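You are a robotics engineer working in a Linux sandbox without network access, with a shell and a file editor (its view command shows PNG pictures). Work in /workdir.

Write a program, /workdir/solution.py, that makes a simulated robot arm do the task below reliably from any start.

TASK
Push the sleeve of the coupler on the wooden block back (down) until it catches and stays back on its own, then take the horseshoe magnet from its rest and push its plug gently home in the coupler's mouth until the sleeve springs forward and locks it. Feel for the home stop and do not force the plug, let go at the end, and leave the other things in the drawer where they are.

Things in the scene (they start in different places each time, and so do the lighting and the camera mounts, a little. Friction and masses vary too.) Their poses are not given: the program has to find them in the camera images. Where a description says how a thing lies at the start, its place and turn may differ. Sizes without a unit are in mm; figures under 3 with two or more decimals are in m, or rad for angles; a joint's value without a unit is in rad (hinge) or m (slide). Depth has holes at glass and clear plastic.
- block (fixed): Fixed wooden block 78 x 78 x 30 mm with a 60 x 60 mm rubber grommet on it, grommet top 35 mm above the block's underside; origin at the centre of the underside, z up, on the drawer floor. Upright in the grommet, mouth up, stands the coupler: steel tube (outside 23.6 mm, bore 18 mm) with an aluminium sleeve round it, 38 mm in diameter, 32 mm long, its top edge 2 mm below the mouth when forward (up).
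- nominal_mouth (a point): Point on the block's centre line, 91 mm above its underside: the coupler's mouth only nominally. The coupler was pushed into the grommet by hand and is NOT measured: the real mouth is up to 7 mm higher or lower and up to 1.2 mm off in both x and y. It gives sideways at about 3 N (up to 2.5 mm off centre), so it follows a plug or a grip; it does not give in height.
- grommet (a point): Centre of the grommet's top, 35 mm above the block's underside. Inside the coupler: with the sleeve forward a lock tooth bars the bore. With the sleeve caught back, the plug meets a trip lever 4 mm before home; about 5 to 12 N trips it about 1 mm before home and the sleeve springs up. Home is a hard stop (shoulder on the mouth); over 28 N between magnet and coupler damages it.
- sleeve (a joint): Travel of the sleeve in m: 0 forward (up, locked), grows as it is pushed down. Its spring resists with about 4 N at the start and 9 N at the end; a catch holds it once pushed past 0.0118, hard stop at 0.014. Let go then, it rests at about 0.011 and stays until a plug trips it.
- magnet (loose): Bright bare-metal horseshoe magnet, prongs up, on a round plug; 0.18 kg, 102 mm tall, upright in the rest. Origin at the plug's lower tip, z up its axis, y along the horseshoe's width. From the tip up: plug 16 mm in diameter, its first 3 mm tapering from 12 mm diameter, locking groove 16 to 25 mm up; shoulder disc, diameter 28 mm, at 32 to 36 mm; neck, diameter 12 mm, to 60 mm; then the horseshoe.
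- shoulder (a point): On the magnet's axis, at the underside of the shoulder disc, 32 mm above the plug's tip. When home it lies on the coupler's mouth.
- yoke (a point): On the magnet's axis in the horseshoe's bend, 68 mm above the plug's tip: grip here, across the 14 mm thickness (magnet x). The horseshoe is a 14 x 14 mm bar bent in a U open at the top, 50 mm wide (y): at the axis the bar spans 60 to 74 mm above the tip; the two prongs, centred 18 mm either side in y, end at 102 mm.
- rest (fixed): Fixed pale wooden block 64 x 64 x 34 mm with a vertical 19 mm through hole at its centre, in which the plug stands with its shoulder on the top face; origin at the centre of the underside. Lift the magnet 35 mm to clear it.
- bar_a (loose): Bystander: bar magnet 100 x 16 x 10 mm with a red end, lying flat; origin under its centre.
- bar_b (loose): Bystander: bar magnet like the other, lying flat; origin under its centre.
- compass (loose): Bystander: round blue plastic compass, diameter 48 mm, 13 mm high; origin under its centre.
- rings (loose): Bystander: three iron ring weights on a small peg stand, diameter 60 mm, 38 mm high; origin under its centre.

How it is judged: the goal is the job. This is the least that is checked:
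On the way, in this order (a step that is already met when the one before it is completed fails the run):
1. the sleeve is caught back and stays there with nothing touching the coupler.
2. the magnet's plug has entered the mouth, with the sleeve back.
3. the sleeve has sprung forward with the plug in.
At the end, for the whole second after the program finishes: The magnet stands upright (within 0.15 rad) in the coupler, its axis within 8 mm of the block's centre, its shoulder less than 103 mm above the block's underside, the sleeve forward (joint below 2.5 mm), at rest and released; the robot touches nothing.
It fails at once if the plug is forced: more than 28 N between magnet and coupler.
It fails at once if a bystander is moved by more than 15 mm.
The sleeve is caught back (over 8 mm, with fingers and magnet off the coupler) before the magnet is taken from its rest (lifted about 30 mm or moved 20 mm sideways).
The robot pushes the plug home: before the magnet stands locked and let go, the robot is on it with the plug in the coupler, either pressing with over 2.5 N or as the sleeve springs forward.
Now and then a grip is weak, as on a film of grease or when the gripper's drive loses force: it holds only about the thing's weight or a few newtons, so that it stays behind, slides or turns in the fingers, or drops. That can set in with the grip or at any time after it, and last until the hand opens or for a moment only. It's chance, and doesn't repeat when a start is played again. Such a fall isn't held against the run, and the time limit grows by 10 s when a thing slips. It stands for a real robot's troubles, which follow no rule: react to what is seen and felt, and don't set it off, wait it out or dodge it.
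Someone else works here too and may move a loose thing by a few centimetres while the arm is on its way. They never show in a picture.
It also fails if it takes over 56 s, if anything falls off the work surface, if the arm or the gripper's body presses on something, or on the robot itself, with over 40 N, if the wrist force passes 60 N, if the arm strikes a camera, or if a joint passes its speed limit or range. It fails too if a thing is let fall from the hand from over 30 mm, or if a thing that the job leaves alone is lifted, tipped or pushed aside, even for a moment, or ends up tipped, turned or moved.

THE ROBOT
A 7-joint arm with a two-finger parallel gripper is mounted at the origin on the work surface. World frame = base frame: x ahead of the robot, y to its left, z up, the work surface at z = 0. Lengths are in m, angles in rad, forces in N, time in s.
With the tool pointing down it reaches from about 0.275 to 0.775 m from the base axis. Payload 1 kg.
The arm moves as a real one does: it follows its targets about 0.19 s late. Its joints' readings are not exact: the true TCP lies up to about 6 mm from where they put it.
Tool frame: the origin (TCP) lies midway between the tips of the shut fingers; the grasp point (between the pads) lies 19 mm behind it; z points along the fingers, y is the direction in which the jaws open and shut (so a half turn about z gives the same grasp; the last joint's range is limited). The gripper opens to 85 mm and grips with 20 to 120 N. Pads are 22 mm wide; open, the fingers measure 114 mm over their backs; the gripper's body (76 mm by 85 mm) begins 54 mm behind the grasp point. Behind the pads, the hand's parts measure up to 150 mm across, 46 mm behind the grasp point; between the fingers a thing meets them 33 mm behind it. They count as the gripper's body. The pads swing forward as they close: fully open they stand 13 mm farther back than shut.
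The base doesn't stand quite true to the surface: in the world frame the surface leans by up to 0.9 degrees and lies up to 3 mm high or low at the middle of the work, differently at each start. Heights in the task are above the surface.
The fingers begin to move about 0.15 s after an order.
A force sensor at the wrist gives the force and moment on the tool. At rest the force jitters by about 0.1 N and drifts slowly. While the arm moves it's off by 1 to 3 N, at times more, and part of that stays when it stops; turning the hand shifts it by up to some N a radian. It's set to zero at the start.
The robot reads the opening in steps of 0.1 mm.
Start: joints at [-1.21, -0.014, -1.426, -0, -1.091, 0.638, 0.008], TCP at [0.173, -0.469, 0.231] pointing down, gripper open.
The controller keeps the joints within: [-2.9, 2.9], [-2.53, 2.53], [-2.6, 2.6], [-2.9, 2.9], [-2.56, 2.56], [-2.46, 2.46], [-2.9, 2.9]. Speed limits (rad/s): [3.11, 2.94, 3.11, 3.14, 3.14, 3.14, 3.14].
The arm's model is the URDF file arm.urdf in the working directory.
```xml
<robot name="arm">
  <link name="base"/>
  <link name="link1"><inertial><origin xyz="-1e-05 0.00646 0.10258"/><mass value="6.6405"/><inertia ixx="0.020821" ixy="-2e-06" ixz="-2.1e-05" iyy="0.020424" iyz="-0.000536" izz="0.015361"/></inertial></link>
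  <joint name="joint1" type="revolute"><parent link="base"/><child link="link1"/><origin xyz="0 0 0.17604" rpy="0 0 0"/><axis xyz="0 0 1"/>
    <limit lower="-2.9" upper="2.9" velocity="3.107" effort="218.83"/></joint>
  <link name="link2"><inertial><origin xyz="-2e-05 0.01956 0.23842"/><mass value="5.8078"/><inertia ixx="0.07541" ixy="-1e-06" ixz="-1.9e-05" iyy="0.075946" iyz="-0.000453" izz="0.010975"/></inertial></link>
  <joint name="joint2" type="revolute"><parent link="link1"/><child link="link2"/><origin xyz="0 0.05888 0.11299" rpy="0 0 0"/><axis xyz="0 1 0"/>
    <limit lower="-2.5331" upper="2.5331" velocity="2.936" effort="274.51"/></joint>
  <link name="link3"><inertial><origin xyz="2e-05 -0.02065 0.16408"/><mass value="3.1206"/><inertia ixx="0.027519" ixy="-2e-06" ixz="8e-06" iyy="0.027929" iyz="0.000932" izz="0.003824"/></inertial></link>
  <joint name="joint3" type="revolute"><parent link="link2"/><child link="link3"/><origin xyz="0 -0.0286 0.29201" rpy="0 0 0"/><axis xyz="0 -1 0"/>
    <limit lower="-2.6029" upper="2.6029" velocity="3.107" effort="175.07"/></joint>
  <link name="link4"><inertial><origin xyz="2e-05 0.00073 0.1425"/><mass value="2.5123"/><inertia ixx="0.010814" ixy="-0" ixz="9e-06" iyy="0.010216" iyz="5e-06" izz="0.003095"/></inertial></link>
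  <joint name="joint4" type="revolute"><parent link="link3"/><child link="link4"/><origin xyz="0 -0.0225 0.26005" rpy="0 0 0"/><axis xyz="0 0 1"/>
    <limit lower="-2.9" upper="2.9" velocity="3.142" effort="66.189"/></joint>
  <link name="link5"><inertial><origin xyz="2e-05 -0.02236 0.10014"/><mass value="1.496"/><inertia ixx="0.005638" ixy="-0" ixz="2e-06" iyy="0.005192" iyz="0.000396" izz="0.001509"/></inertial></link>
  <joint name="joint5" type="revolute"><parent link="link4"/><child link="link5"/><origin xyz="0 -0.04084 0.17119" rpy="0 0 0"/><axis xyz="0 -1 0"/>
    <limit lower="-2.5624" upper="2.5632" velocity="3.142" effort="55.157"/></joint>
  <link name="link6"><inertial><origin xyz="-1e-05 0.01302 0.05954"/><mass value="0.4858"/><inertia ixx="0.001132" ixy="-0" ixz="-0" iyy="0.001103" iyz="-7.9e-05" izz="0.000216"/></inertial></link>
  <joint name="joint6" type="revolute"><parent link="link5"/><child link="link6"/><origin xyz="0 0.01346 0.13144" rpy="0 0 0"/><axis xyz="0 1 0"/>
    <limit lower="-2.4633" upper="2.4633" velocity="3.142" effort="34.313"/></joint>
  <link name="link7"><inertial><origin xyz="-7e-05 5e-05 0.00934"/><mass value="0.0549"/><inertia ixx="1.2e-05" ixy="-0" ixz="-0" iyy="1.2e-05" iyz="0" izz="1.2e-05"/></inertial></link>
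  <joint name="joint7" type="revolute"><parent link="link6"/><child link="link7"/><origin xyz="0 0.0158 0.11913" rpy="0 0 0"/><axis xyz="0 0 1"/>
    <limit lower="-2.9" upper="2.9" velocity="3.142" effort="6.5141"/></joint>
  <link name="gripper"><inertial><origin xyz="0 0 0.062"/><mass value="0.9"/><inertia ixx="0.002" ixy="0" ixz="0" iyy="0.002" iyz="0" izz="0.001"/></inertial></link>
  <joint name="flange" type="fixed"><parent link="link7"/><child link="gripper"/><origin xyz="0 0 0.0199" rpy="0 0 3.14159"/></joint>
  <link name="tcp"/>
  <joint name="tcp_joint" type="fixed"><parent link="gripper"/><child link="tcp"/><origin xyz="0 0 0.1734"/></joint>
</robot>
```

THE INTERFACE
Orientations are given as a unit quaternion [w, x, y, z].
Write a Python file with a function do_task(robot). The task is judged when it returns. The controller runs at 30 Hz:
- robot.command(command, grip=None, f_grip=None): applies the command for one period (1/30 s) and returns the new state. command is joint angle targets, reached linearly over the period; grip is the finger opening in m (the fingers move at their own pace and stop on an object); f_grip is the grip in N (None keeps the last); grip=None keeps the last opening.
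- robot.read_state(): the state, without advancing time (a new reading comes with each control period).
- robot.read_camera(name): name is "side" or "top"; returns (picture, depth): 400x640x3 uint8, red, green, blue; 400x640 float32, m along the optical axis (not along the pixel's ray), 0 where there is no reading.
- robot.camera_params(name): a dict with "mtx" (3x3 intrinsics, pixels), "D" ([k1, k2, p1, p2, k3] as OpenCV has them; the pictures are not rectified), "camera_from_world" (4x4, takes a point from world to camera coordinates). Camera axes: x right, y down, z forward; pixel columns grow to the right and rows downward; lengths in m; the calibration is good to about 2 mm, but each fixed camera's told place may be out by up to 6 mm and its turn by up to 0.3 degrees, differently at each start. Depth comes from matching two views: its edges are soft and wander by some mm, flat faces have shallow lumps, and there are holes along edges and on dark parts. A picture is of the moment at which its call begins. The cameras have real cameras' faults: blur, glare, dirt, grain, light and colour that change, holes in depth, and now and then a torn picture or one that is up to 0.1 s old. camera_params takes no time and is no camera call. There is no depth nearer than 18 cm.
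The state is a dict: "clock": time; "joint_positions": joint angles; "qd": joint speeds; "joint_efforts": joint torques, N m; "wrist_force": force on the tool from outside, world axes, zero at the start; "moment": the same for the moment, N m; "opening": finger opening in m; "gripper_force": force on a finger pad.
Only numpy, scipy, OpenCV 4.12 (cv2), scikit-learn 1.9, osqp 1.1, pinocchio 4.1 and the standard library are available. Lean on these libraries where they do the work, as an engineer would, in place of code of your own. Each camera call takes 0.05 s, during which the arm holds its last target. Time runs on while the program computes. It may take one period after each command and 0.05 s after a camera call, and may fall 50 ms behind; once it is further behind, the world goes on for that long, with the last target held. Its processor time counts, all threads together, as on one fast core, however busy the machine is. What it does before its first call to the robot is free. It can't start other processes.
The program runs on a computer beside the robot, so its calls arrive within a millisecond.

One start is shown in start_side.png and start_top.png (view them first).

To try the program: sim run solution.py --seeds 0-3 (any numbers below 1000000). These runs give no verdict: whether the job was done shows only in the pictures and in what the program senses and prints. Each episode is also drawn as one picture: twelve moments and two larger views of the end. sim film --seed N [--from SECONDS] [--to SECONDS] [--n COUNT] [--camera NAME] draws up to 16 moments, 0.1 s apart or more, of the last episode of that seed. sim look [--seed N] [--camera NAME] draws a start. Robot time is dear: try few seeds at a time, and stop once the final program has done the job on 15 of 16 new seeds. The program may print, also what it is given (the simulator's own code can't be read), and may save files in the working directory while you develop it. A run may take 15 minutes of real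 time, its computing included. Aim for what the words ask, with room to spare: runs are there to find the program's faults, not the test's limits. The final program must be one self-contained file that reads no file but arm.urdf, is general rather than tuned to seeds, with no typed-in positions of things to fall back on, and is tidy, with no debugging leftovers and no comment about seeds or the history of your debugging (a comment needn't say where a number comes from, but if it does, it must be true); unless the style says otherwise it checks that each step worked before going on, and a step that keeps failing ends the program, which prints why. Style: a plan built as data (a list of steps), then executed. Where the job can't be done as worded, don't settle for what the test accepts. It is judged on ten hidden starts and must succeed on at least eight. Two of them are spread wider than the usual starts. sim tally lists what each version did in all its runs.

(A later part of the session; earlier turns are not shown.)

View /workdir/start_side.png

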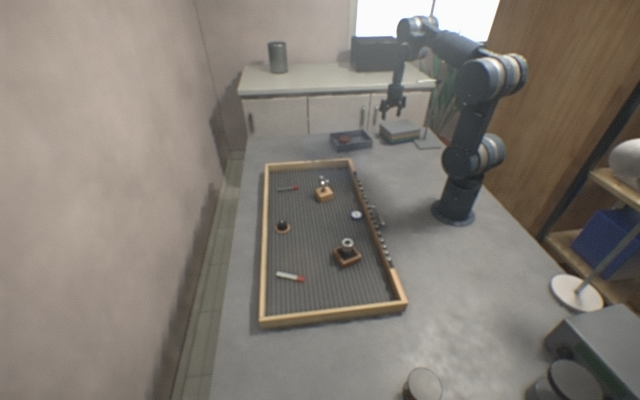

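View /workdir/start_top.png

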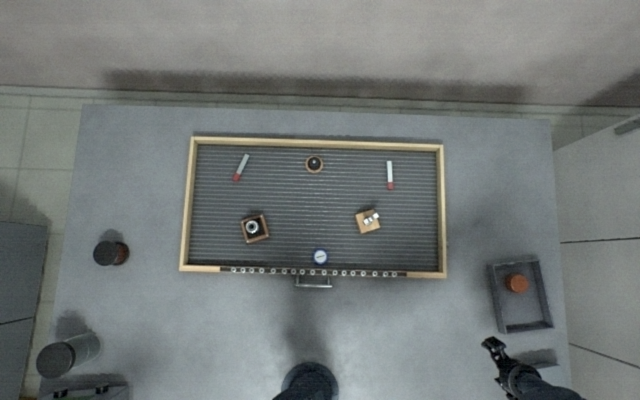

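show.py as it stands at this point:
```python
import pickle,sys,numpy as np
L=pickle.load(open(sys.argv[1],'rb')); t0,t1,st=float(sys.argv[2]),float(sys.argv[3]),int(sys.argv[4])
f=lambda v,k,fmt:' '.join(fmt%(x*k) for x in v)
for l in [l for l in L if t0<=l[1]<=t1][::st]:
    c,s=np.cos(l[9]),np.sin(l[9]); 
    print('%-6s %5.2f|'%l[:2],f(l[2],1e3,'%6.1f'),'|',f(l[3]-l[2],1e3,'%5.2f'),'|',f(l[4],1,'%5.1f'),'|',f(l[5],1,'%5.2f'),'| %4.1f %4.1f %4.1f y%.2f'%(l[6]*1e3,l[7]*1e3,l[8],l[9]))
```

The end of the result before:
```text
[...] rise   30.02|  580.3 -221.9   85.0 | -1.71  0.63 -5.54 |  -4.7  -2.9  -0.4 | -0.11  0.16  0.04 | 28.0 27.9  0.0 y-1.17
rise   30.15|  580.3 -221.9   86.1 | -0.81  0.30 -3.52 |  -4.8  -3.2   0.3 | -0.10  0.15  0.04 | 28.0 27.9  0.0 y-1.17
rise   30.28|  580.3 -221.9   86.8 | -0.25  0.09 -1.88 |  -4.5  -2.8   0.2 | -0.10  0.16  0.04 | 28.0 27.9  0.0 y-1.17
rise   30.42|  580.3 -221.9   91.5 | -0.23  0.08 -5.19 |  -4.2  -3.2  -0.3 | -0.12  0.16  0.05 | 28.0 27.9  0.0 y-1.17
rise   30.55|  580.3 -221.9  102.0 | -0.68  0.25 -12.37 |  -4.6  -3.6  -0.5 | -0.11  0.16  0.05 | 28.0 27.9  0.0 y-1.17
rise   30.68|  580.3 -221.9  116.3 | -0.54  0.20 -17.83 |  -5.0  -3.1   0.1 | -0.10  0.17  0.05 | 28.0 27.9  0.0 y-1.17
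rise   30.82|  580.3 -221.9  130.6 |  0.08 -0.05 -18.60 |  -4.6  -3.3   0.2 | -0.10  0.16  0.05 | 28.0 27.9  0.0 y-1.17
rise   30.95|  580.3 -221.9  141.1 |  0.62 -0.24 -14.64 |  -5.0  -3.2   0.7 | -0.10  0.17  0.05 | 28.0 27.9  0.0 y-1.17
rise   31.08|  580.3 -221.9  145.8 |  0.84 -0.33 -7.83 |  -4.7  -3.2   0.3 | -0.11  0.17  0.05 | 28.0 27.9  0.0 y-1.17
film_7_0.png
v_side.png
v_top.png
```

```bash
cd /workdir; python3 show.py data/log.pkl 5.3 6.05 1; python3 show.py data/log.pkl 11.85 12.7 1;python3 show.py data/log.pkl 18.1 18.7 1; python3 show.py data/log.pkl 27.4 27.8 1
```

View /workdir/pics/film_7_0.png

```text
c1      5.32|  580.4 -225.5   63.6 | -0.06  0.05 -0.24 |  -4.9  -3.2  -0.2 | -0.11  0.17  0.05 | 45.8 49.5  0.0 y-1.17
c1      5.35|  580.4 -225.5   63.6 | -0.06  0.05 -0.24 |  -4.6  -2.9   0.1 | -0.11  0.16  0.05 | 45.0 48.6  0.0 y-1.17
c1      5.38|  580.4 -225.5   63.6 | -0.10  0.10 -0.23 |  -5.9   0.1   1.9 |  0.46  0.44  0.03 | 44.2 47.8  1.5 y-1.17
c1      5.42|  580.3 -225.3   63.6 |  0.01 -0.05 -0.23 |  -6.2   0.5   2.8 |  0.60  0.43  0.01 | 44.2 47.0  1.8 y-1.17
c1      5.45|  580.2 -225.1   63.6 |  0.14 -0.17 -0.24 |  -6.3   0.9   3.3 |  0.66  0.43  0.01 | 44.2 46.2  1.9 y-1.17
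c1      5.48|  580.1 -224.9   63.6 |  0.30 -0.32 -0.23 |  -6.3   0.8   3.0 |  0.66  0.45  0.02 | 44.2 45.3  1.9 y-1.17
c1      5.52|  580.0 -224.6   63.6 |  0.39 -0.46 -0.27 |  -6.4   0.6   3.5 |  0.66  0.43  0.01 | 44.2 44.5  1.9 y-1.17
c1      5.55|  579.9 -224.4   63.6 |  0.44 -0.60 -0.39 |  -4.9  -0.4   3.1 |  0.45  0.29  0.02 | 44.2 44.3  1.4 y-1.17
c1      5.58|  579.8 -224.2   63.6 |  0.31 -0.65 -0.64 |  -4.7  -2.4   0.5 |  0.06  0.15  0.04 | 44.2 44.3  0.4 y-1.17
c1      5.62|  579.8 -224.2   63.6 |  0.13 -0.60 -0.96 |  -5.0  -3.2   0.1 | -0.12  0.16  0.05 | 43.3 44.1  0.0 y-1.17
c1      5.65|  579.8 -224.2   63.6 | -0.11 -0.49 -1.33 |  -5.0  -3.2   0.0 | -0.12  0.16  0.05 | 42.5 44.1  0.0 y-1.17
c1      5.68|  579.8 -224.2   63.6 | -0.40 -0.34 -1.72 |  -4.5  -3.3   0.0 | -0.13  0.16  0.05 | 41.7 44.1  0.0 y-1.17
c1      5.72|  579.8 -224.2   63.6 | -0.68 -0.17 -2.06 |  -4.5  -3.4  -0.4 | -0.12  0.16  0.04 | 40.8 44.1  0.0 y-1.17
c1      5.75|  579.8 -224.2   63.6 | -0.87 -0.02 -2.31 |  -4.5  -3.4  -0.3 | -0.12  0.16  0.04 | 40.0 43.6  0.0 y-1.17
c1      5.78|  579.8 -224.2   63.6 | -0.99  0.09 -2.47 |  -4.6  -3.4  -0.2 | -0.11  0.16  0.04 | 39.2 42.7  0.0 y-1.17
c1      5.82|  579.8 -224.2   63.6 | -1.01  0.15 -2.53 |  -4.5  -3.0  -0.2 | -0.12  0.17  0.05 | 38.3 41.9  0.0 y-1.17
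c1      5.85|  579.8 -224.2   63.6 | -1.05  0.24 -2.55 |  -6.2  -1.2   1.5 |  0.30  0.50  0.05 | 37.5 41.1  1.3 y-1.17
c1      5.88|  579.7 -224.1   63.6 | -0.93  0.20 -2.53 |  -5.8   0.3   3.1 |  0.58  0.45  0.03 | 37.5 40.3  1.8 y-1.17
c1      5.92|  579.7 -223.8   63.6 | -0.81  0.11 -2.54 |  -5.7   0.8   3.2 |  0.65  0.43  0.01 | 37.5 39.5  1.9 y-1.17
c1      5.95|  579.6 -223.6   63.6 | -0.65 -0.02 -2.52 |  -5.7   0.6   3.0 |  0.64  0.42  0.02 | 37.5 38.6  1.9 y-1.17
c1      5.98|  579.5 -223.4   63.6 | -0.50 -0.18 -2.50 |  -5.6  -1.9   3.3 |  0.27  0.42 -0.03 | 37.5 37.9 16.6 y-1.17
c1      6.02|  579.4 -223.3   63.6 | -0.47 -0.27 -2.37 |  -6.3  -2.2   2.5 |  0.20  0.53 -0.03 | 36.7 37.9 19.8 y-1.17
c1      6.05|  579.4 -223.2   63.6 | -0.44 -0.35 -2.18 |  -5.8  -2.8   2.4 |  0.16  0.46 -0.03 | 35.8 37.9 19.8 y-1.17
c2     11.85|  579.7 -224.0   63.6 |  0.45 -0.01  1.02 |  -0.5   0.2   0.1 |  0.00  0.01 -0.00 | 45.8 49.5  0.0 y-2.74
c2     11.88|  579.7 -224.0   63.6 |  0.45 -0.01  1.02 |  -0.5   0.2   0.0 |  0.01  0.02  0.01 | 45.0 48.6  0.0 y-2.74
c2     11.92|  579.7 -224.0   63.6 |  0.43  0.00  0.94 |  -0.1   0.2   0.1 |  0.01  0.01 -0.00 | 44.2 47.8  0.0 y-2.74
c2     11.95|  579.7 -224.0   63.6 |  0.38  0.03  0.79 |  -0.1   0.1  -0.1 | -0.01  0.02 -0.00 | 43.3 47.0  0.1 y-2.74
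c2     11.98|  579.7 -224.0   63.6 |  0.25  0.03  0.63 |  -2.9  -0.3   2.9 | -0.15  0.63 -0.01 | 42.5 46.2  1.7 y-2.74
c2     12.02|  579.6 -224.1   63.6 |  0.33  0.12  0.51 |  -4.7  -0.1   3.0 | -0.08  0.83 -0.04 | 42.5 45.3  1.8 y-2.74
c2     12.05|  579.3 -224.2   63.6 |  0.56  0.23  0.44 |  -4.6  -0.2   3.2 | -0.10  0.81 -0.04 | 42.5 44.5  1.9 y-2.74
c2     12.08|  579.1 -224.3   63.6 |  0.80  0.34  0.41 |  -4.4  -0.1   3.4 | -0.08  0.80 -0.03 | 42.5 43.7  1.8 y-2.74
c2     12.12|  578.8 -224.4   63.6 |  1.03  0.44  0.40 |  -4.2  -0.0   3.4 | -0.08  0.80 -0.04 | 42.5 42.9  1.9 y-2.74
c2     12.15|  578.6 -224.5   63.6 |  1.27  0.52  0.42 |  -4.0  -0.8   3.7 | -0.19  0.80 -0.03 | 42.5 42.6  2.0 y-2.74
c2     12.18|  578.4 -224.6   63.6 |  1.48  0.63  0.40 |  -4.3  -0.7   3.6 | -0.21  0.81 -0.03 | 42.5 42.6  2.0 y-2.74
c2     12.22|  578.2 -224.7   63.6 |  1.72  0.72  0.41 |  -4.5  -0.6   3.5 | -0.21  0.82 -0.02 | 42.5 42.6  2.0 y-2.74
c2     12.25|  577.9 -224.8   63.6 |  1.97  0.82  0.41 |  -4.2  -0.4   3.6 | -0.18  0.80 -0.03 | 42.5 42.6  2.0 y-2.74
c2     12.28|  577.7 -224.9   63.6 |  2.18  0.85  0.40 |  -3.4   0.1   2.5 | -0.06  0.63 -0.03 | 42.5 42.6  1.5 y-2.74
c2     12.32|  577.5 -224.9   63.6 |  2.34  0.77  0.41 |  -2.2   0.5   1.2 |  0.02  0.38 -0.02 | 42.5 42.5  0.8 y-2.74
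c2     12.35|  577.4 -225.0   63.6 |  2.44  0.63  0.38 |  -1.2   0.7   0.2 |  0.07  0.22 -0.01 | 42.5 42.5  0.4 y-2.74
c2     12.38|  577.4 -225.0   63.6 |  2.49  0.44  0.24 |  -0.5   0.5   0.2 |  0.00  0.03 -0.00 | 41.7 42.5  0.0 y-2.74
c2     12.42|  577.4 -225.0   63.6 |  2.33  0.30 -0.08 |  -0.6   0.3  -0.1 |  0.00  0.01  0.00 | 40.8 42.5  0.0 y-2.74
c2     12.45|  577.4 -225.0   63.6 |  1.90  0.25 -0.58 |  -0.5   0.2   0.2 |  0.00  0.01  0.01 | 40.0 42.5  0.0 y-2.74
c2     12.48|  577.4 -225.0   63.6 |  1.32  0.29 -1.15 |  -0.1   0.4   0.2 | -0.00 -0.01  0.00 | 39.2 42.5  0.0 y-2.74
c2     12.52|  577.4 -225.0   63.6 |  0.76  0.34 -1.70 |   0.0   0.5  -0.4 |  0.00  0.01  0.01 | 38.3 41.9  0.0 y-2.74
c2     12.55|  577.4 -225.0   63.6 |  0.22  0.37 -2.16 |  -0.2   0.4  -0.1 |  0.01  0.01  0.01 | 37.5 41.1  0.0 y-2.74
c2     12.58|  577.4 -225.0   63.6 | -0.10  0.39 -2.37 |  -0.0   0.4  -0.3 |  0.01  0.01  0.01 | 36.7 40.3  0.0 y-2.74
c2     12.62|  577.4 -225.0   63.6 | -0.20  0.38 -2.33 |   3.1   1.8  -0.2 |  0.26 -0.53 -0.00 | 35.8 39.5  1.7 y-2.74
c2     12.65|  577.7 -224.9   63.6 | -0.24  0.20 -2.11 |   3.4   0.6  -3.5 |  0.02 -0.55 -0.02 | 35.8 38.6  1.7 y-2.74
c2     12.68|  577.9 -224.8   63.6 | -0.43  0.09 -1.93 |   3.4   1.3  -6.9 |  0.10 -0.54 -0.08 | 35.8 37.9 16.2 y-2.74
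c3     18.12|  581.0 -223.5   63.6 |  0.46 -0.18  0.23 |  -4.6  -3.5  -0.4 | -0.13  0.17  0.04 | 42.5 46.2  0.0 y-1.17
c3     18.15|  581.0 -223.5   63.6 |  0.47 -0.17  0.23 |  -4.6  -3.6  -0.4 | -0.13  0.17  0.05 | 41.7 45.3  0.0 y-1.17
c3     18.18|  581.0 -223.5   63.6 |  0.46 -0.17  0.22 |  -4.6  -3.6  -0.5 | -0.13  0.16  0.04 | 40.8 44.5  0.0 y-1.17
c3     18.22|  581.0 -223.5   63.6 |  0.47 -0.17  0.24 |  -4.6  -3.6  -0.4 | -0.13  0.17  0.04 | 40.0 43.6  0.0 y-1.17
c3     18.25|  581.0 -223.5   63.6 |  0.40 -0.12  0.23 |  -6.9  -1.5   1.6 |  0.36  0.53  0.04 | 39.2 42.7  1.5 y-1.17
c3     18.28|  580.9 -223.3   63.6 |  0.54 -0.22  0.25 |  -5.6   0.2   2.5 |  0.62  0.42  0.02 | 39.2 42.1  1.9 y-1.17
c3     18.32|  580.8 -223.1   63.6 |  0.67 -0.33  0.24 |  -5.9   0.2   2.8 |  0.63  0.41  0.01 | 39.2 41.2  1.9 y-1.17
c3     18.35|  580.7 -222.8   63.6 |  0.84 -0.46  0.25 |  -6.0   0.4   2.7 |  0.65  0.42  0.02 | 39.2 40.3  1.9 y-1.17
c3     18.38|  580.6 -222.6   63.6 |  0.97 -0.58  0.24 |  -6.0   0.8   3.0 |  0.64  0.45  0.02 | 39.2 39.5  1.9 y-1.17
c3     18.42|  580.5 -222.3   63.6 |  1.13 -0.75  0.26 |  -5.8  -0.4   3.1 |  0.52  0.43  0.02 | 39.2 39.2  1.7 y-1.17
c3     18.45|  580.4 -222.1   63.6 |  1.23 -0.90  0.24 |  -6.2  -1.5   2.7 |  0.35  0.46  0.04 | 39.2 39.2  1.4 y-1.17
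c3     18.48|  580.3 -222.0   63.6 |  1.23 -0.98  0.12 |  -4.6  -2.0   1.2 |  0.18  0.22  0.03 | 39.2 39.2  0.7 y-1.17
c3     18.52|  580.3 -221.9   63.6 |  1.02 -0.95 -0.18 |  -4.6  -3.8   0.0 | -0.14  0.16  0.05 | 38.3 39.2  0.0 y-1.17
c3     18.55|  580.3 -221.9   63.6 |  0.65 -0.78 -0.62 |  -4.4  -3.9   1.0 | -0.28  0.06  0.05 | 37.5 39.2  0.5 y-1.17
c3     18.58|  580.3 -221.9   63.6 |  0.34 -0.65 -0.99 |  -1.9  -5.5   2.8 | -0.54 -0.29  0.07 | 36.7 39.2  1.5 y-1.17
c3     18.62|  580.4 -222.0   63.6 | -0.06 -0.34 -1.36 |  -3.0  -6.1   2.6 | -0.62 -0.23  0.07 | 36.7 39.2  1.6 y-1.17
c3     18.65|  580.4 -222.2   63.6 | -0.37 -0.10 -1.59 |  -3.4  -5.8   3.4 | -0.63 -0.04  0.05 | 36.7 38.6  2.6 y-1.17
c3     18.68|  580.5 -222.4   63.6 | -0.62  0.09 -1.79 |  -3.5  -5.8   3.4 | -0.56 -0.19  0.02 | 36.7 38.1 16.8 y-1.17
push   27.42|  580.3 -221.9   71.7 |  0.48 -0.19  2.11 |  -6.1  -1.9   7.9 |  0.11  0.52  0.06 | 28.0 27.9  3.9 y-1.17
push   27.45|  580.3 -221.9   71.4 |  0.53 -0.19  2.12 |  -5.0  -2.9   7.4 |  0.16  0.35  0.05 | 28.0 27.9  3.8 y-1.17
push   27.48|  580.3 -221.9   71.1 |  0.52 -0.20  2.15 |  -6.5  -2.0   8.3 |  0.09  0.53  0.06 | 28.0 27.9  4.0 y-1.17
push   27.52|  580.3 -221.9   70.9 |  0.55 -0.22  2.16 |  -4.7  -2.3   7.7 |  0.19  0.35  0.05 | 28.0 27.9  3.8 y-1.17
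push   27.55|  580.3 -221.9   70.6 |  0.57 -0.23  2.27 |  -7.8  -2.5  13.0 |  0.16  0.77  0.07 | 28.0 27.9  6.4 y-1.17
push   27.58|  580.3 -221.9   70.3 |  0.68 -0.26  2.50 |  -6.5  -0.5  15.7 |  0.45  0.76  0.08 | 28.0 27.9  7.8 y-1.17
hold   27.62|  580.3 -221.9   70.3 |  0.83 -0.32  2.49 |  -8.0  -2.0  16.1 |  0.38  0.81  0.07 | 28.0 27.9  8.1 y-1.17
hold   27.65|  580.3 -221.9   70.3 |  0.99 -0.39  2.49 |  -8.1  -3.0  15.9 |  0.15  0.93  0.09 | 28.0 27.9  8.0 y-1.17
hold   27.68|  580.3 -221.9   70.3 |  1.15 -0.45  2.46 |  -7.5  -1.9  17.0 |  0.26  0.89  0.10 | 28.0 27.9  8.7 y-1.17
hold   27.72|  580.3 -221.9   70.3 |  1.27 -0.50  2.43 |  -8.2  -3.0  18.3 |  0.20  0.93  0.09 | 28.0 27.9  9.4 y-1.17
hold   27.75|  580.3 -221.9   70.3 |  1.37 -0.55  2.43 |  -8.5  -3.6  18.8 |  0.07  1.01  0.10 | 28.0 27.9  9.5 y-1.17
hold   27.78|  580.3 -221.9   70.3 |  1.46 -0.58  2.42 |  -8.2  -2.9  19.1 |  0.11  1.00  0.10 | 28.0 27.9  9.6 y-1.17
```

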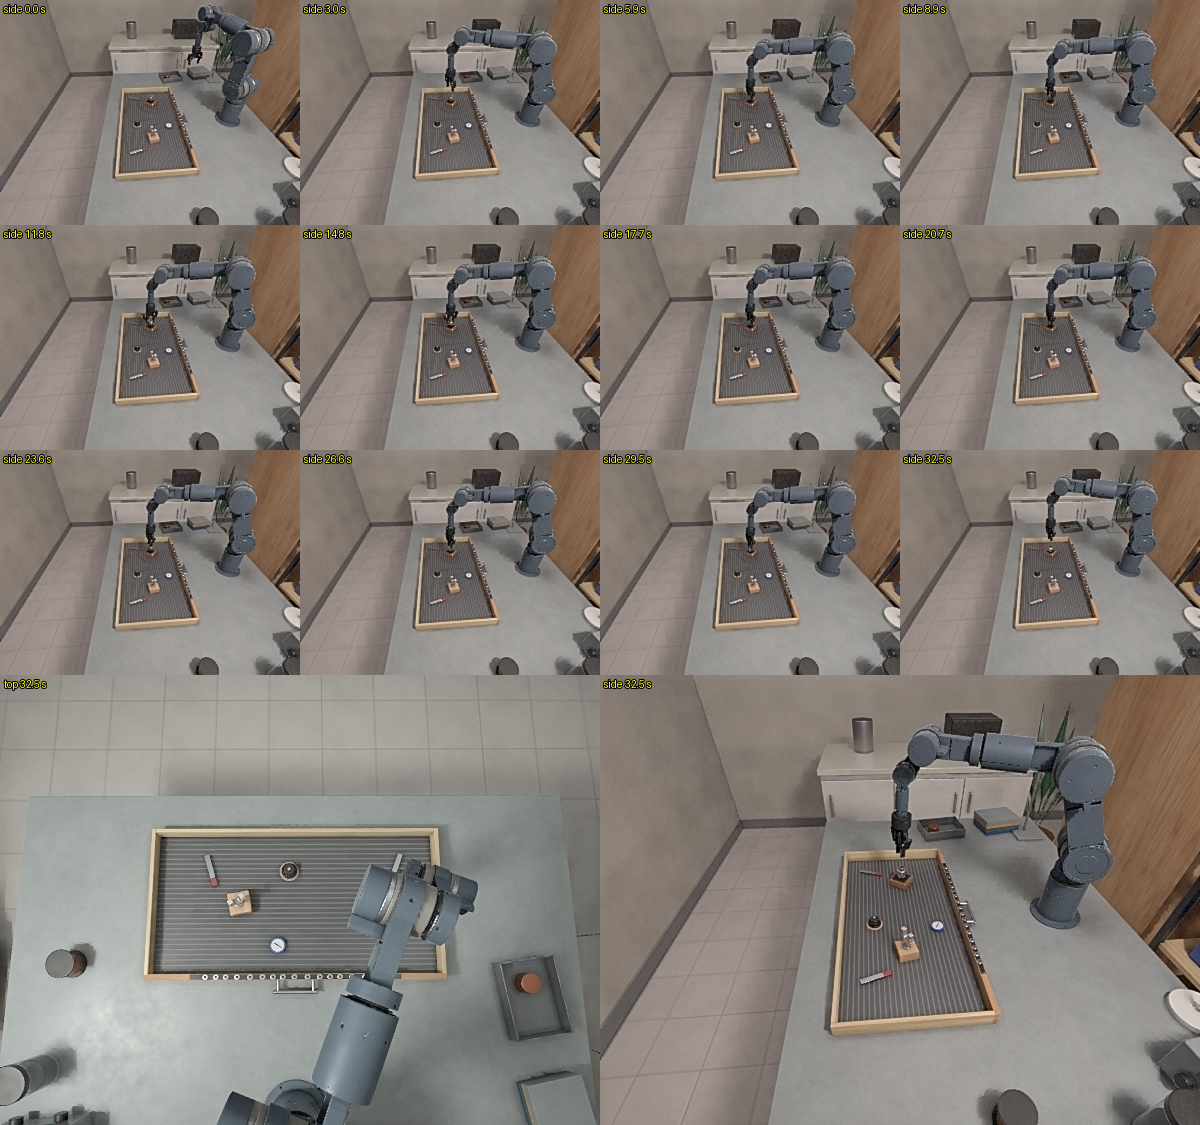

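```bash
cd /workdir; cat > solution.py <<'E'
"""Catch the coupler's sleeve back, then plug the horseshoe magnet into the coupler.

The top camera places things to about a centimetre; the fingers then measure them by touch.
All positions are in the work frame: the base frame turned so that z is normal to the drawer floor.
"""
from collections import namedtuple
from pathlib import Path

import cv2
import numpy as np
import pinocchio as pin

DT = 1 / 30
UP = np.array([0.0, 0.0, 1.0])

# The things (m).
SLEEVE_DIAMETER = 0.038
SLEEVE_STOP = 0.014          # travel to the hard stop
SLEEVE_CATCH = 0.0118
SLEEVE_BELOW_MOUTH = 0.002
MAGNET_WIDTH = 0.050
MAGNET_THICKNESS = 0.014
MAGNET_HEIGHT = 0.102
PLUG_LENGTH = 0.032
PLUG_TIP_IN_REST = 0.002     # above the floor

# The hand.
WIDE_OPEN = 0.085
PUSH_OPENING = 0.028         # finger tips clear the tube and land on the sleeve's top edge
TCP_ABOVE_TIP = 0.055        # pads on the yoke, prongs clear of the palm
LIGHT_GRIP = 20.0
FIRM_GRIP = 60.0
TOUCH = 0.08                 # pad force that counts as contact
BUMP = 15.0                  # wrist force that ends a free move


class StepFailed(Exception):
    """A step did not work; `resume` names the step to go on from, if not the usual one."""

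    def __init__(self, why, resume=None):
        super().__init__(why)
        self.resume = resume


def heading(angle):
    return np.array([np.cos(angle), np.sin(angle), 0.0])


def azimuth(point):
    return np.arctan2(point[1], point[0])


def at_height(point, z):
    return np.array([point[0], point[1], z])


# ---------------------------------------------------------------- seeing

Blob = namedtuple("Blob", "centre top axis length width plinth")


class TopView:
    """Point clouds from the top camera."""

    def __init__(self, robot):
        self.robot = robot
        params = robot.camera_params("top")
        pixels = np.dstack(np.meshgrid(np.arange(640), np.arange(400))).astype(np.float32)
        flat = cv2.undistortPoints(pixels.reshape(-1, 1, 2), params["mtx"], params["D"])
        pose = np.linalg.inv(params["camera_from_world"])
        self.rays = np.dstack([flat.reshape(400, 640, 2), np.ones((400, 640))]) @ pose[:3, :3].T
        self.eye = pose[:3, 3]

    def cloud(self, frames=5):
        """Base-frame point per pixel from the median depth; the camera's own place in holes."""
        depths = np.sort([self.robot.read_camera("top")[1] for _ in range(frames)], axis=0)
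        valid = (depths > 0).sum(axis=0)
        middle = np.minimum(frames - valid + valid // 2, frames - 1)
        return self.eye + self.rays * np.take_along_axis(depths, middle[None], 0)[0][..., None]


def fit_plane(points):
    """Coefficients (a, b, c) of the dominant plane z = a x + b y + c."""
    design = np.c_[points[:, :2], np.ones(len(points))]
    plane = np.array([0.0, 0.0, np.median(points[:, 2])])
    for tolerance in (0.015, 0.008, 0.005, 0.004):
        near = np.abs(points[:, 2] - design @ plane) < tolerance
        plane = np.linalg.lstsq(design[near], points[near, 2], rcond=None)[0]
    return plane


def within_reach(cloud):
    radius = np.hypot(cloud[..., 0], cloud[..., 1])
    return (radius > 0.25) & (radius < 0.8)


def tall_blobs(cloud, height):
    """Describe the top of everything in reach that is about as tall as the coupler or magnet."""
    mask = within_reach(cloud) & (height > 0.066) & (height < 0.135)
    count, labels, stats, _ = cv2.connectedComponentsWithStats(mask.astype(np.uint8))
    blobs = []
    for label in range(1, count):
        left, row, cols, rows, area = stats[label]
        if not 30 <= area <= 400:
            continue
        window = np.s_[max(row - 15, 0):row + rows + 15, max(left - 15, 0):left + cols + 15]
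        xy, z, inside = cloud[window][..., :2], height[window], labels[window] == label
        top = np.percentile(z[inside], 90)
        cap = xy[inside & (z > top - 0.012)]
        if len(cap) < 10:
            continue
        spread, axes = np.linalg.eigh(np.cov(cap.T))
        along = cap @ axes
        centre = axes @ np.percentile(along, [10, 90], axis=0).mean(axis=0)
        around = np.abs(np.linalg.norm(xy - centre, axis=2) - 0.028) < 0.004
        plinth = np.median(z[around]) if around.any() else 0.0
        blobs.append(Blob(centre, top, azimuth(axes[:, 1]), *np.sqrt(np.abs(spread[::-1])), plinth))
    return blobs


def best_match(blobs, **expected):
    """The blob nearest to the expected (value, tolerance) features, or None if none is within them."""
    def misfit(blob):
        return max(abs(getattr(blob, name) - value) / tol for name, (value, tol) in expected.items())
    best = min(blobs, key=misfit, default=None)
    return best if best is not None and misfit(best) < 1 else None


def find_coupler(blobs):
    return best_match(blobs, top=(0.089, 0.022), length=(0.0105, 0.004), width=(0.0098, 0.003),
                      plinth=(0.035, 0.016))


def find_magnet(blobs):
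    return best_match(blobs, top=(0.102, 0.02), length=(0.018, 0.005), width=(0.0035, 0.003),
                      plinth=(0.034, 0.016))


def drawer_floor(cloud, height, point):
    """Plane of the walled-in patch of low ground that surrounds the point."""
    low = np.abs(height) < 0.015
    _, labels = cv2.connectedComponents(low.astype(np.uint8), connectivity=4)
    near = low & (np.linalg.norm(cloud[..., :2] - point, axis=2) < 0.08)
    patch = (labels == np.bincount(labels[near]).argmax()).astype(np.uint8)
    return fit_plane(cloud[cv2.erode(patch, np.ones((7, 7), np.uint8)) > 0][::3])


# ---------------------------------------------------------------- moving

class Arm:
    """Cartesian control of the downward-pointing tool; `yaw` is the direction of the jaws."""

    ACTIVE = [0, 1, 2, 3, 4, 6]  # joint 6 keeps its start angle, so each pose has one posture

    def __init__(self, robot, model):
        self.robot, self.model, self.data = robot, model, model.createData()
        self.tcp = model.getFrameId("tcp")
        self.state = robot.read_state()
        self.q = np.array(self.state["joint_positions"], float)
        self.opening, self.grip_force = WIDE_OPEN, LIGHT_GRIP
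        self.recent = [self._wrench()]
        self.set_floor_normal(UP)

    def set_floor_normal(self, normal):
        self.frame = pin.Quaternion.FromTwoVectors(UP, normal).matrix()
        pose = self._forward(self.q)
        self.target = self.frame.T @ pose.translation
        self.yaw = azimuth(self.frame.T @ pose.rotation[:, 1])

    def _forward(self, q):
        pin.framesForwardKinematics(self.model, self.data, q)
        return self.data.oMf[self.tcp]

    def _inverse(self):
        jaws = heading(self.yaw)
        rotation = self.frame @ np.c_[np.cross(jaws, -UP), jaws, -UP]
        q = self.q.copy()
        for _ in range(10):
            pose = self._forward(q)
            error = np.r_[self.frame @ self.target - pose.translation, pin.log3(rotation @ pose.rotation.T)]
            if np.abs(error).max() < 1e-6:
                break
            jac = pin.computeFrameJacobian(self.model, self.data, q, self.tcp, pin.LOCAL_WORLD_ALIGNED)
            jac = jac[:, self.ACTIVE]
            q[self.ACTIVE] += np.linalg.solve(jac.T @ jac + 1e-5 * np.eye(6), jac.T @ error)
        return q

    def _wrench(self):
        return np.r_[self.state["wrist_force"], self.state["moment"]]

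    @property
    def position(self):
        return self.frame.T @ self._forward(np.array(self.state["joint_positions"])).translation

    @property
    def pad_force(self):
        return self.state["gripper_force"]

    def wrench(self, samples=1):
        return np.mean(self.recent[-samples:], axis=0)

    def tick(self):
        step = self._inverse() - self.q
        self.q = self.q + step / max(1.0, np.abs(step).max() / (2.5 * DT))
        self.state = self.robot.command(self.q, self.opening, self.grip_force)
        self.recent = self.recent[-9:] + [self._wrench()]

    def wait(self, seconds):
        for _ in range(round(seconds / DT)):
            self.tick()

    def settle(self, tolerance=0.0012, patience=0.8):
        """Wait until the arm has caught up with its target and is nearly still."""
        for _ in range(round(patience / DT)):
            before = self.position
            self.tick()
            if (np.linalg.norm(self.position - self.target) < tolerance
                    and np.linalg.norm(self.position - before) < 0.003 * DT
                    and abs(self.state["joint_positions"][6] - self.q[6]) < 0.02):
                return

    def glide(self, *points, yaw=None, pace=1.0, watch=None):
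        """Move through the points on overlapping minimum-jerk legs, turning on the longest leg."""
        start, start_yaw = self.target.copy(), self.yaw
        legs = np.diff([start, *points], axis=0)
        turn = 0.0 if yaw is None else yaw - start_yaw
        spans = (0.2 + 2.0 * np.sqrt(np.linalg.norm(legs, axis=1))) / pace
        longest = spans.argmax()
        spans[longest] = max(spans[longest], 0.15 + 0.8 * abs(turn))
        begins = np.r_[0.0, np.cumsum(spans[:-1] - 0.4 * np.minimum(spans[:-1], spans[1:]))]
        for t in np.arange(DT, begins[-1] + spans[-1] + DT, DT):
            u = np.clip((t - begins) / spans, 0, 1)
            done = u ** 3 * (10 - 15 * u + 6 * u * u)
            self.target, self.yaw = start + done @ legs, start_yaw + done[longest] * turn
            usual = self.wrench(10)
            self.tick()
            if np.linalg.norm((self.wrench() - usual)[:3]) > BUMP and not self.leaving(legs[0], t):
                self.target = self.position + 0.005 * UP
                self.wait(0.3)
                raise StepFailed("the hand bumped into something")
            if watch:
                watch()

    @staticmethod
    def leaving(leg, elapsed):
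        """Contact forces fall away at the start of an upward move; that is no bump."""
        return leg[2] > 0 and elapsed < 0.5

    def jaws_along(self, axis, point):
        """The yaw that lines the jaws up with the axis at the point with the least wrist turning."""
        neutral = azimuth(point) - np.pi / 2
        wrist = (neutral - axis) % np.pi + np.pi * np.array([-1.0, 0.0])
        wrist = min(wrist[np.abs(wrist) < 2.6], key=lambda w: abs(w - self.q[6]) + 0.3 * abs(w))
        return neutral - wrist

    def set_fingers(self, opening):
        self.opening = opening
        for _ in range(round(1.0 / DT)):
            self.tick()
            if abs(self.state["opening"] - opening) < 0.001:
                return

    def feel_centre(self, width):
        """Close slowly until one finger touches a thing of that width standing between them.

        Returns where its centre was along the jaws, and the little way the finger then pushed it.
        """
        jaws, narrowest = heading(self.yaw), width + 0.0004
        while self.pad_force < TOUCH:
            if self.state["opening"] < narrowest + 0.0003:
                return self.position @ jaws, 0.0
            self.opening = max(self.opening - 0.018 * DT, narrowest)
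            self.tick()
        free = np.mean(self.recent[:5], axis=0)
        first, origin = self.state["opening"] + 0.0003, self.position @ jaws
        self.opening = first + 0.006
        least = first
        for _ in range(4):
            self.tick()
            least = min(least, self.state["opening"])
        side = np.sign((self.wrench(4) - free)[3:] @ np.cross(jaws, UP))
        return origin + side * (first - width) / 2, -side * (first - least) / 2


def moved_along(point, direction, coordinate):
    """The point, shifted along the direction until its coordinate there is the given one."""
    return point + direction * (coordinate - point @ direction)


# ---------------------------------------------------------------- the job

class Job:
    """What is known of the scene, and the steps that act on it."""

    def __init__(self, robot, model):
        self.arm = Arm(robot, model)
        self.view = TopView(robot)
        self.floor = 0.0                 # floor height as the camera has it
        self.mouth_seen = None           # camera's idea of the mouth
        self.mouth = None                # refined by touch
        self.magnet_seen = None          # camera's idea of the plug's tip
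        self.magnet = None               # refined by touch
        self.magnet_axis = 0.0           # direction of the horseshoe's width
        self.tip_in_hand = np.zeros(3)   # plug's tip from the TCP, for jaws along x

    def safe_height(self):
        return self.floor + 0.14

    def fly_to(self, point, yaw):
        arm = self.arm
        height = max(self.safe_height(), point[2])
        climb = [at_height(arm.target, height)] if arm.target[2] < height - 0.005 else []
        arm.glide(*climb, at_height(point, height), yaw=yaw)

    def note_magnet(self, blob):
        self.magnet_seen = np.r_[blob.centre, self.floor + PLUG_TIP_IN_REST]
        self.magnet_axis = blob.axis

    def survey(self):
        cloud = self.view.cloud()
        ground = cloud[within_reach(cloud) & (np.abs(cloud[..., 2]) < 0.03)][::7]
        plane = fit_plane(ground)
        height = cloud[..., 2] - cloud[..., :2] @ plane[:2] - plane[2]
        coupler = find_coupler(tall_blobs(cloud, height))
        if coupler is None:
            raise StepFailed("the coupler is not in sight")
        plane = drawer_floor(cloud, height, coupler.centre)
        self.arm.set_floor_normal(np.r_[-plane[:2], 1.0])
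        self.floor = plane[2]
        cloud = cloud @ self.arm.frame
        blobs = tall_blobs(cloud, cloud[..., 2] - self.floor)
        coupler, magnet = find_coupler(blobs), find_magnet(blobs)
        if coupler is None or magnet is None:
            raise StepFailed("the coupler and the magnet are not both in sight")
        self.mouth_seen = np.r_[coupler.centre, self.floor + coupler.top + SLEEVE_BELOW_MOUTH]
        self.mouth = self.mouth_seen.copy()
        self.note_magnet(magnet)

    def feel_coupler(self):
        arm = self.arm
        centre, pushed = arm.feel_centre(SLEEVE_DIAMETER)
        self.mouth = moved_along(self.mouth, heading(arm.yaw), centre + pushed)

    def feel_coupler_sideways(self):
        arm = self.arm
        arm.opening = 0.075
        self.fly_to(self.mouth, azimuth(self.mouth) - np.pi / 2)
        arm.glide(self.mouth - 0.028 * UP)
        arm.opening = 0.064
        arm.settle()
        self.feel_coupler()

    def push_sleeve(self):
        """Press the sleeve to its stop with the finger tips, back off, and check it stays down."""
        arm = self.arm
        arm.opening = 0.06
        arm.glide(self.mouth + 0.016 * UP)
        arm.opening = PUSH_OPENING
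        arm.wait(0.4)
        free, edge = arm.wrench(5)[2], None
        while (force := arm.wrench()[2] - free) < 12.5:
            if edge is None and force > 2.0 and arm.pad_force > TOUCH:
                edge = arm.position[2] + 0.0003
            if arm.target[2] < (self.mouth[2] - 0.022 if edge is None else edge - SLEEVE_STOP - 0.006):
                break
            near_stop = edge is not None and arm.target[2] < edge - SLEEVE_CATCH
            arm.target[2] -= (0.006 if near_stop else 0.016) * DT
            arm.tick()
        bottom = arm.position[2]
        arm.glide(at_height(arm.target, bottom + 0.008), pace=1.5)
        arm.settle(tolerance=0.002)
        if edge is None or edge - bottom < SLEEVE_CATCH:
            raise StepFailed("the sleeve did not go down to its catch")
        if arm.wrench(3)[2] - free > 2.5 and arm.pad_force > TOUCH:
            raise StepFailed("the sleeve came up again")
        self.mouth[2] = edge + SLEEVE_BELOW_MOUTH

    def feel_coupler_lengthways(self):
        arm = self.arm
        arm.set_fingers(0.075)
        arm.glide(self.mouth - 0.034 * UP, yaw=arm.jaws_along(azimuth(self.mouth), self.mouth))
        arm.opening = 0.064
        arm.settle()
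        self.feel_coupler()
        arm.opening = 0.075

    def feel_magnet_width(self):
        arm = self.arm
        cloud = self.view.cloud(3) @ arm.frame
        blob = find_magnet(tall_blobs(cloud, cloud[..., 2] - self.floor))
        if blob is not None:
            self.note_magnet(blob)
        self.magnet = self.magnet_seen + self.mouth - self.mouth_seen
        arm.opening = WIDE_OPEN
        self.fly_to(self.magnet, arm.jaws_along(self.magnet_axis, self.magnet))
        arm.glide(self.magnet + (TCP_ABOVE_TIP + 0.006) * UP)
        arm.opening = MAGNET_WIDTH + 0.018
        arm.settle()
        centre, pushed = arm.feel_centre(MAGNET_WIDTH)
        self.magnet = moved_along(self.magnet, heading(arm.yaw), centre)

    def grip_magnet(self):
        arm = self.arm
        arm.opening = 0.075
        arm.glide(self.magnet + TCP_ABOVE_TIP * UP, yaw=arm.jaws_along(self.magnet_axis + np.pi / 2, self.magnet))
        arm.set_fingers(MAGNET_THICKNESS + 0.018)
        arm.settle()
        centre, pushed = arm.feel_centre(MAGNET_THICKNESS)
        self.magnet = moved_along(self.magnet, heading(arm.yaw), centre)
        arm.glide(self.magnet + TCP_ABOVE_TIP * UP)
        arm.settle()
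        offset = moved_along(self.magnet - arm.position, heading(arm.yaw), 0.0)
        self.tip_in_hand = pin.rpy.rpyToMatrix(0, 0, -arm.yaw) @ offset
        arm.opening, arm.grip_force = 0.0, FIRM_GRIP
        arm.wait(0.4)
        self.check_hold()

    def check_hold(self):
        if abs(self.arm.state["opening"] - MAGNET_THICKNESS) > 0.003:
            raise StepFailed("the magnet is not between the pads")

    def carry_magnet(self):
        arm = self.arm
        yaw = arm.yaw + azimuth(self.mouth) - azimuth(arm.target)
        above = self.mouth + 0.022 * UP - pin.rpy.rpyToMatrix(0, 0, yaw) @ self.tip_in_hand
        arm.glide(at_height(arm.target, above[2]), above, yaw=yaw, watch=self.check_hold)
        arm.settle()

    def insert_plug(self):
        arm = self.arm
        free = arm.wrench(5)
        while (force := (arm.wrench() - free)[2]) < 14:
            depth = self.mouth[2] - arm.position[2] - self.tip_in_hand[2]
            if depth > PLUG_LENGTH + 0.01:
                break
            arm.target[2] -= (0.010 if force < 1.5 and depth < 0.024 else 0.004) * DT
            arm.tick()
        print("depth", depth)
        arm.target[2] = arm.position[2]
        arm.wait(0.3)

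    def tug(self):
        arm = self.arm
        arm.wait(0.3)
        start = arm.position[2]
        while arm.wrench()[2] > -8 and arm.position[2] < start + 0.006:
            arm.target[2] += 0.006 * DT
            arm.tick()
        arm.target[2] = arm.position[2]

    def let_go(self):
        arm = self.arm
        arm.set_fingers(0.05)
        arm.glide(arm.target + 0.08 * UP)
        arm.settle()


Step = namedtuple("Step", "name action resume tries")

PLAN = [
    Step("survey", Job.survey, "survey", 4),
    Step("feel coupler sideways", Job.feel_coupler_sideways, "feel coupler sideways", 2),
    Step("push sleeve", Job.push_sleeve, "feel coupler sideways", 3),
    Step("feel coupler lengthways", Job.feel_coupler_lengthways, "feel coupler lengthways", 2),
    Step("feel magnet", Job.feel_magnet_width, "feel magnet", 2),
    Step("grip magnet", Job.grip_magnet, "feel magnet", 1),
    Step("carry magnet", Job.carry_magnet, "feel magnet", 1),
    Step("insert plug", Job.insert_plug, "carry magnet", 1),
    Step("tug", Job.tug, "insert plug", 1),
    Step("let go", Job.let_go, "let go", 1),
]


def execute(plan, job):
    names = [step.name for step in plan]
    failures = dict.fromkeys(names, 0)
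    index = 0
    while index < len(plan):
        step = plan[index]
        try:
            step.action(job)
            index += 1
        except StepFailed as failure:
            failures[step.name] += 1
            print(f"{job.arm.state['clock']:.1f} s, {step.name}: {failure}")
            if failures[step.name] >= step.tries:
                print(f"Giving up: '{step.name}' failed {step.tries} times.")
                return
            index = names.index(failure.resume or step.resume)
    print(f"Done after {job.arm.state['clock']:.1f} s.")


def do_task(robot):
    urdf = Path("arm.urdf")
    model = pin.buildModelFromUrdf(str(urdf))
    execute(PLAN, Job(robot, model))
E
cat > dev.py <<'E'
import sys,pickle,numpy as np
sys.path.insert(0,'/workdir')
import solution as S
np.set_printoptions(precision=1,suppress=True,linewidth=160)
def do_task(robot, hook=None):
    log=[]; cur={'t':'','job':None}; imgs=[]
    tick=S.Arm.tick
    def t2(a):
        if hook: hook(cur,a)
        tick(a); s=a.state
        log.append((cur['t'][:6],s['clock'],a.target.copy(),a.position,np.array(s['wrist_force']),np.array(s['moment']),a.opening,s['opening'],s['gripper_force'],a.yaw))
    S.Arm.tick=t2
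    fc=S.Arm.feel_centre
    def f2(a,w,*k,**kw):
        r=fc(a,w,*k,**kw); print('     feel w%.0f off %.1f pushed %.1f'%(w*1e3,(r[0]-a.position@S.heading(a.yaw))*1e3,r[1]*1e3)); return r
    S.Arm.feel_centre=f2
    cl=S.TopView.cloud
    def c2(v,*k,**kw):
        c=cl(v,*k,**kw); imgs.append((cur['t'],c.astype(np.float32),None if cur['job'] is None else (cur['job'].arm.frame,cur['job'].floor))); return c
    S.TopView.cloud=c2
    def wrap(st):
        def f(job):
            cur['t']=st.action.__name__.replace('feel_coupler_','fc').replace('feel_','f'); cur['job']=job; n=len(log)
            try: st.action(job)
            finally:
                F=np.array([l[4] for l in log[n:]]) if len(log)>n else np.zeros((1,3))
                print('  %5.1f %-24s Fz %.1f..%.1f'%(job.arm.state['clock'],st.name,F[:,2].min(),F[:,2].max()))
        return st._replace(action=f)
    S.PLAN[:]=[wrap(s) for s in S.PLAN]
    tag='%d'%(abs(robot.camera_params('top')['camera_from_world'][0][3]*1e6))
    try: S.do_task(robot)
    finally:
        j=cur['job']
        try: print('tag',tag,'mouth',j.mouth*1e3,'corr',(j.mouth-j.mouth_seen)*1e3,'mag',j.magnet*1e3,'corr',(j.magnet-j.magnet_seen)*1e3,'inhand',j.tip_in_hand*1e3)
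        except Exception as e: print(tag,e)
        pickle.dump(log,open(f'data/log_{tag}.pkl','wb')); pickle.dump(imgs,open(f'data/cl_{tag}.pkl','wb'))
E
cat > offline.py <<'E'
import pickle,glob,numpy as np,time,solution as S,pinocchio as pin
class R:
    def __init__(s,d): s.d=d; s.i=0
    def read_state(s): return s.d['state']
    def camera_params(s,n): return s.d[n+'_p']
    def read_camera(s,n): s.i+=1; return s.d[n][s.i%len(s.d[n])]
np.set_printoptions(precision=4,suppress=True,linewidth=160)
m=pin.buildModelFromUrdf('arm.urdf')
for f in sorted(glob.glob('data/g_*.pkl')):
    t=time.process_time(); j=S.Job(R(pickle.load(open(f,'rb'))),m); j.survey(); t=time.process_time()-t
    c=j.view.cloud()@j.arm.frame; b=S.tall_blobs(c,c[...,2]-j.floor)
    print(f,'%.2f'%t,len(b),j.arm.frame[:2,2],*[np.r_[x.centre,x[1:]] for x in (S.find_coupler(b),S.find_magnet(b))])
E
OMP_NUM_THREADS=1 python3 offline.py && sim run dev.py --seeds 1
```

```text
data/g_13320.pkl 0.14 5 [ 0.015  -0.0029] [ 0.5097  0.0475  0.0891 -2.878   0.0098  0.0094  0.0343] [ 0.5297 -0.1927  0.0994  1.2988  0.0176  0.0035  0.0333]
data/g_21039.pkl 0.12 6 [-0.0052 -0.0109] [ 0.5453 -0.0928  0.0876  2.1378  0.0108  0.0095  0.0342] [0.5851 0.2725 0.1014 1.1716 0.0174 0.0028 0.0335]
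data/g_3732.pkl 0.10 6 [0.0087 0.0005] [ 0.5855 -0.2175  0.0899  1.9518  0.0103  0.0092  0.035 ] [0.5496 0.0737 0.1018 1.2032 0.0179 0.0032 0.0339]
data/g_7895.pkl 0.10 6 [ 0.0004 -0.0091] [ 0.5793 -0.2239  0.0792  2.0129  0.0109  0.0095  0.0333] [0.601  0.1664 0.0997 2.1999 0.0174 0.0036 0.0334]
data/g_852.pkl 0.10 5 [-0.0135 -0.0002] [0.5573 0.0733 0.0863 1.6308 0.0107 0.0097 0.0352] [ 0.5517 -0.2589  0.0998  1.2659  0.0173  0.0034  0.0319]
data/g_918.pkl 0.10 6 [ 0.001  -0.0133] [0.4841 0.21   0.093  0.8807 0.0097 0.0092 0.0341] [ 0.5639 -0.044   0.1014  1.0558  0.0175  0.0036  0.0338]
seed 1: ran (33.77 s)
  peaks (forces smoothed over 0.04 s; joint_speed as a share of its limit): {'wrist_N': 16.9, 'joint_speed': 0.61}
  printed:
        0.0 survey                   Fz 0.0..0.0
         feel w38 off 7.0 pushed -1.3
        4.5 feel coupler sideways    Fz -1.6..3.4
        8.9 push sleeve              Fz -1.2..16.9
         feel w38 off -0.7 pushed 0.4
       13.0 feel coupler lengthways  Fz -0.6..4.3
         feel w50 off -3.2 pushed 1.3
       17.5 feel magnet              Fz -1.4..1.4
         feel w14 off -4.6 pushed 1.3
       21.2 grip magnet              Fz -1.6..7.4
       23.3 carry magnet             Fz -4.4..-0.9
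    depth 0.02867504032281598
       29.5 insert plug              Fz -2.3..14.9
       30.9 tug                      Fz -9.3..15.0
       32.5 let go                   Fz -12.5..1.1
    Done after 32.5 s.
    tag 13320 mouth [509.6  42.5 107.4] corr [ 0.3 -5.7  5.3] mag [ 534.4 -196.7   18.3] corr [ 5.5 -3.6  5.3] inhand [ -0.   -0.2 -54.6]
seed 1 drawn, picture: /workdir/pics/film_8_1.png
1 run
```

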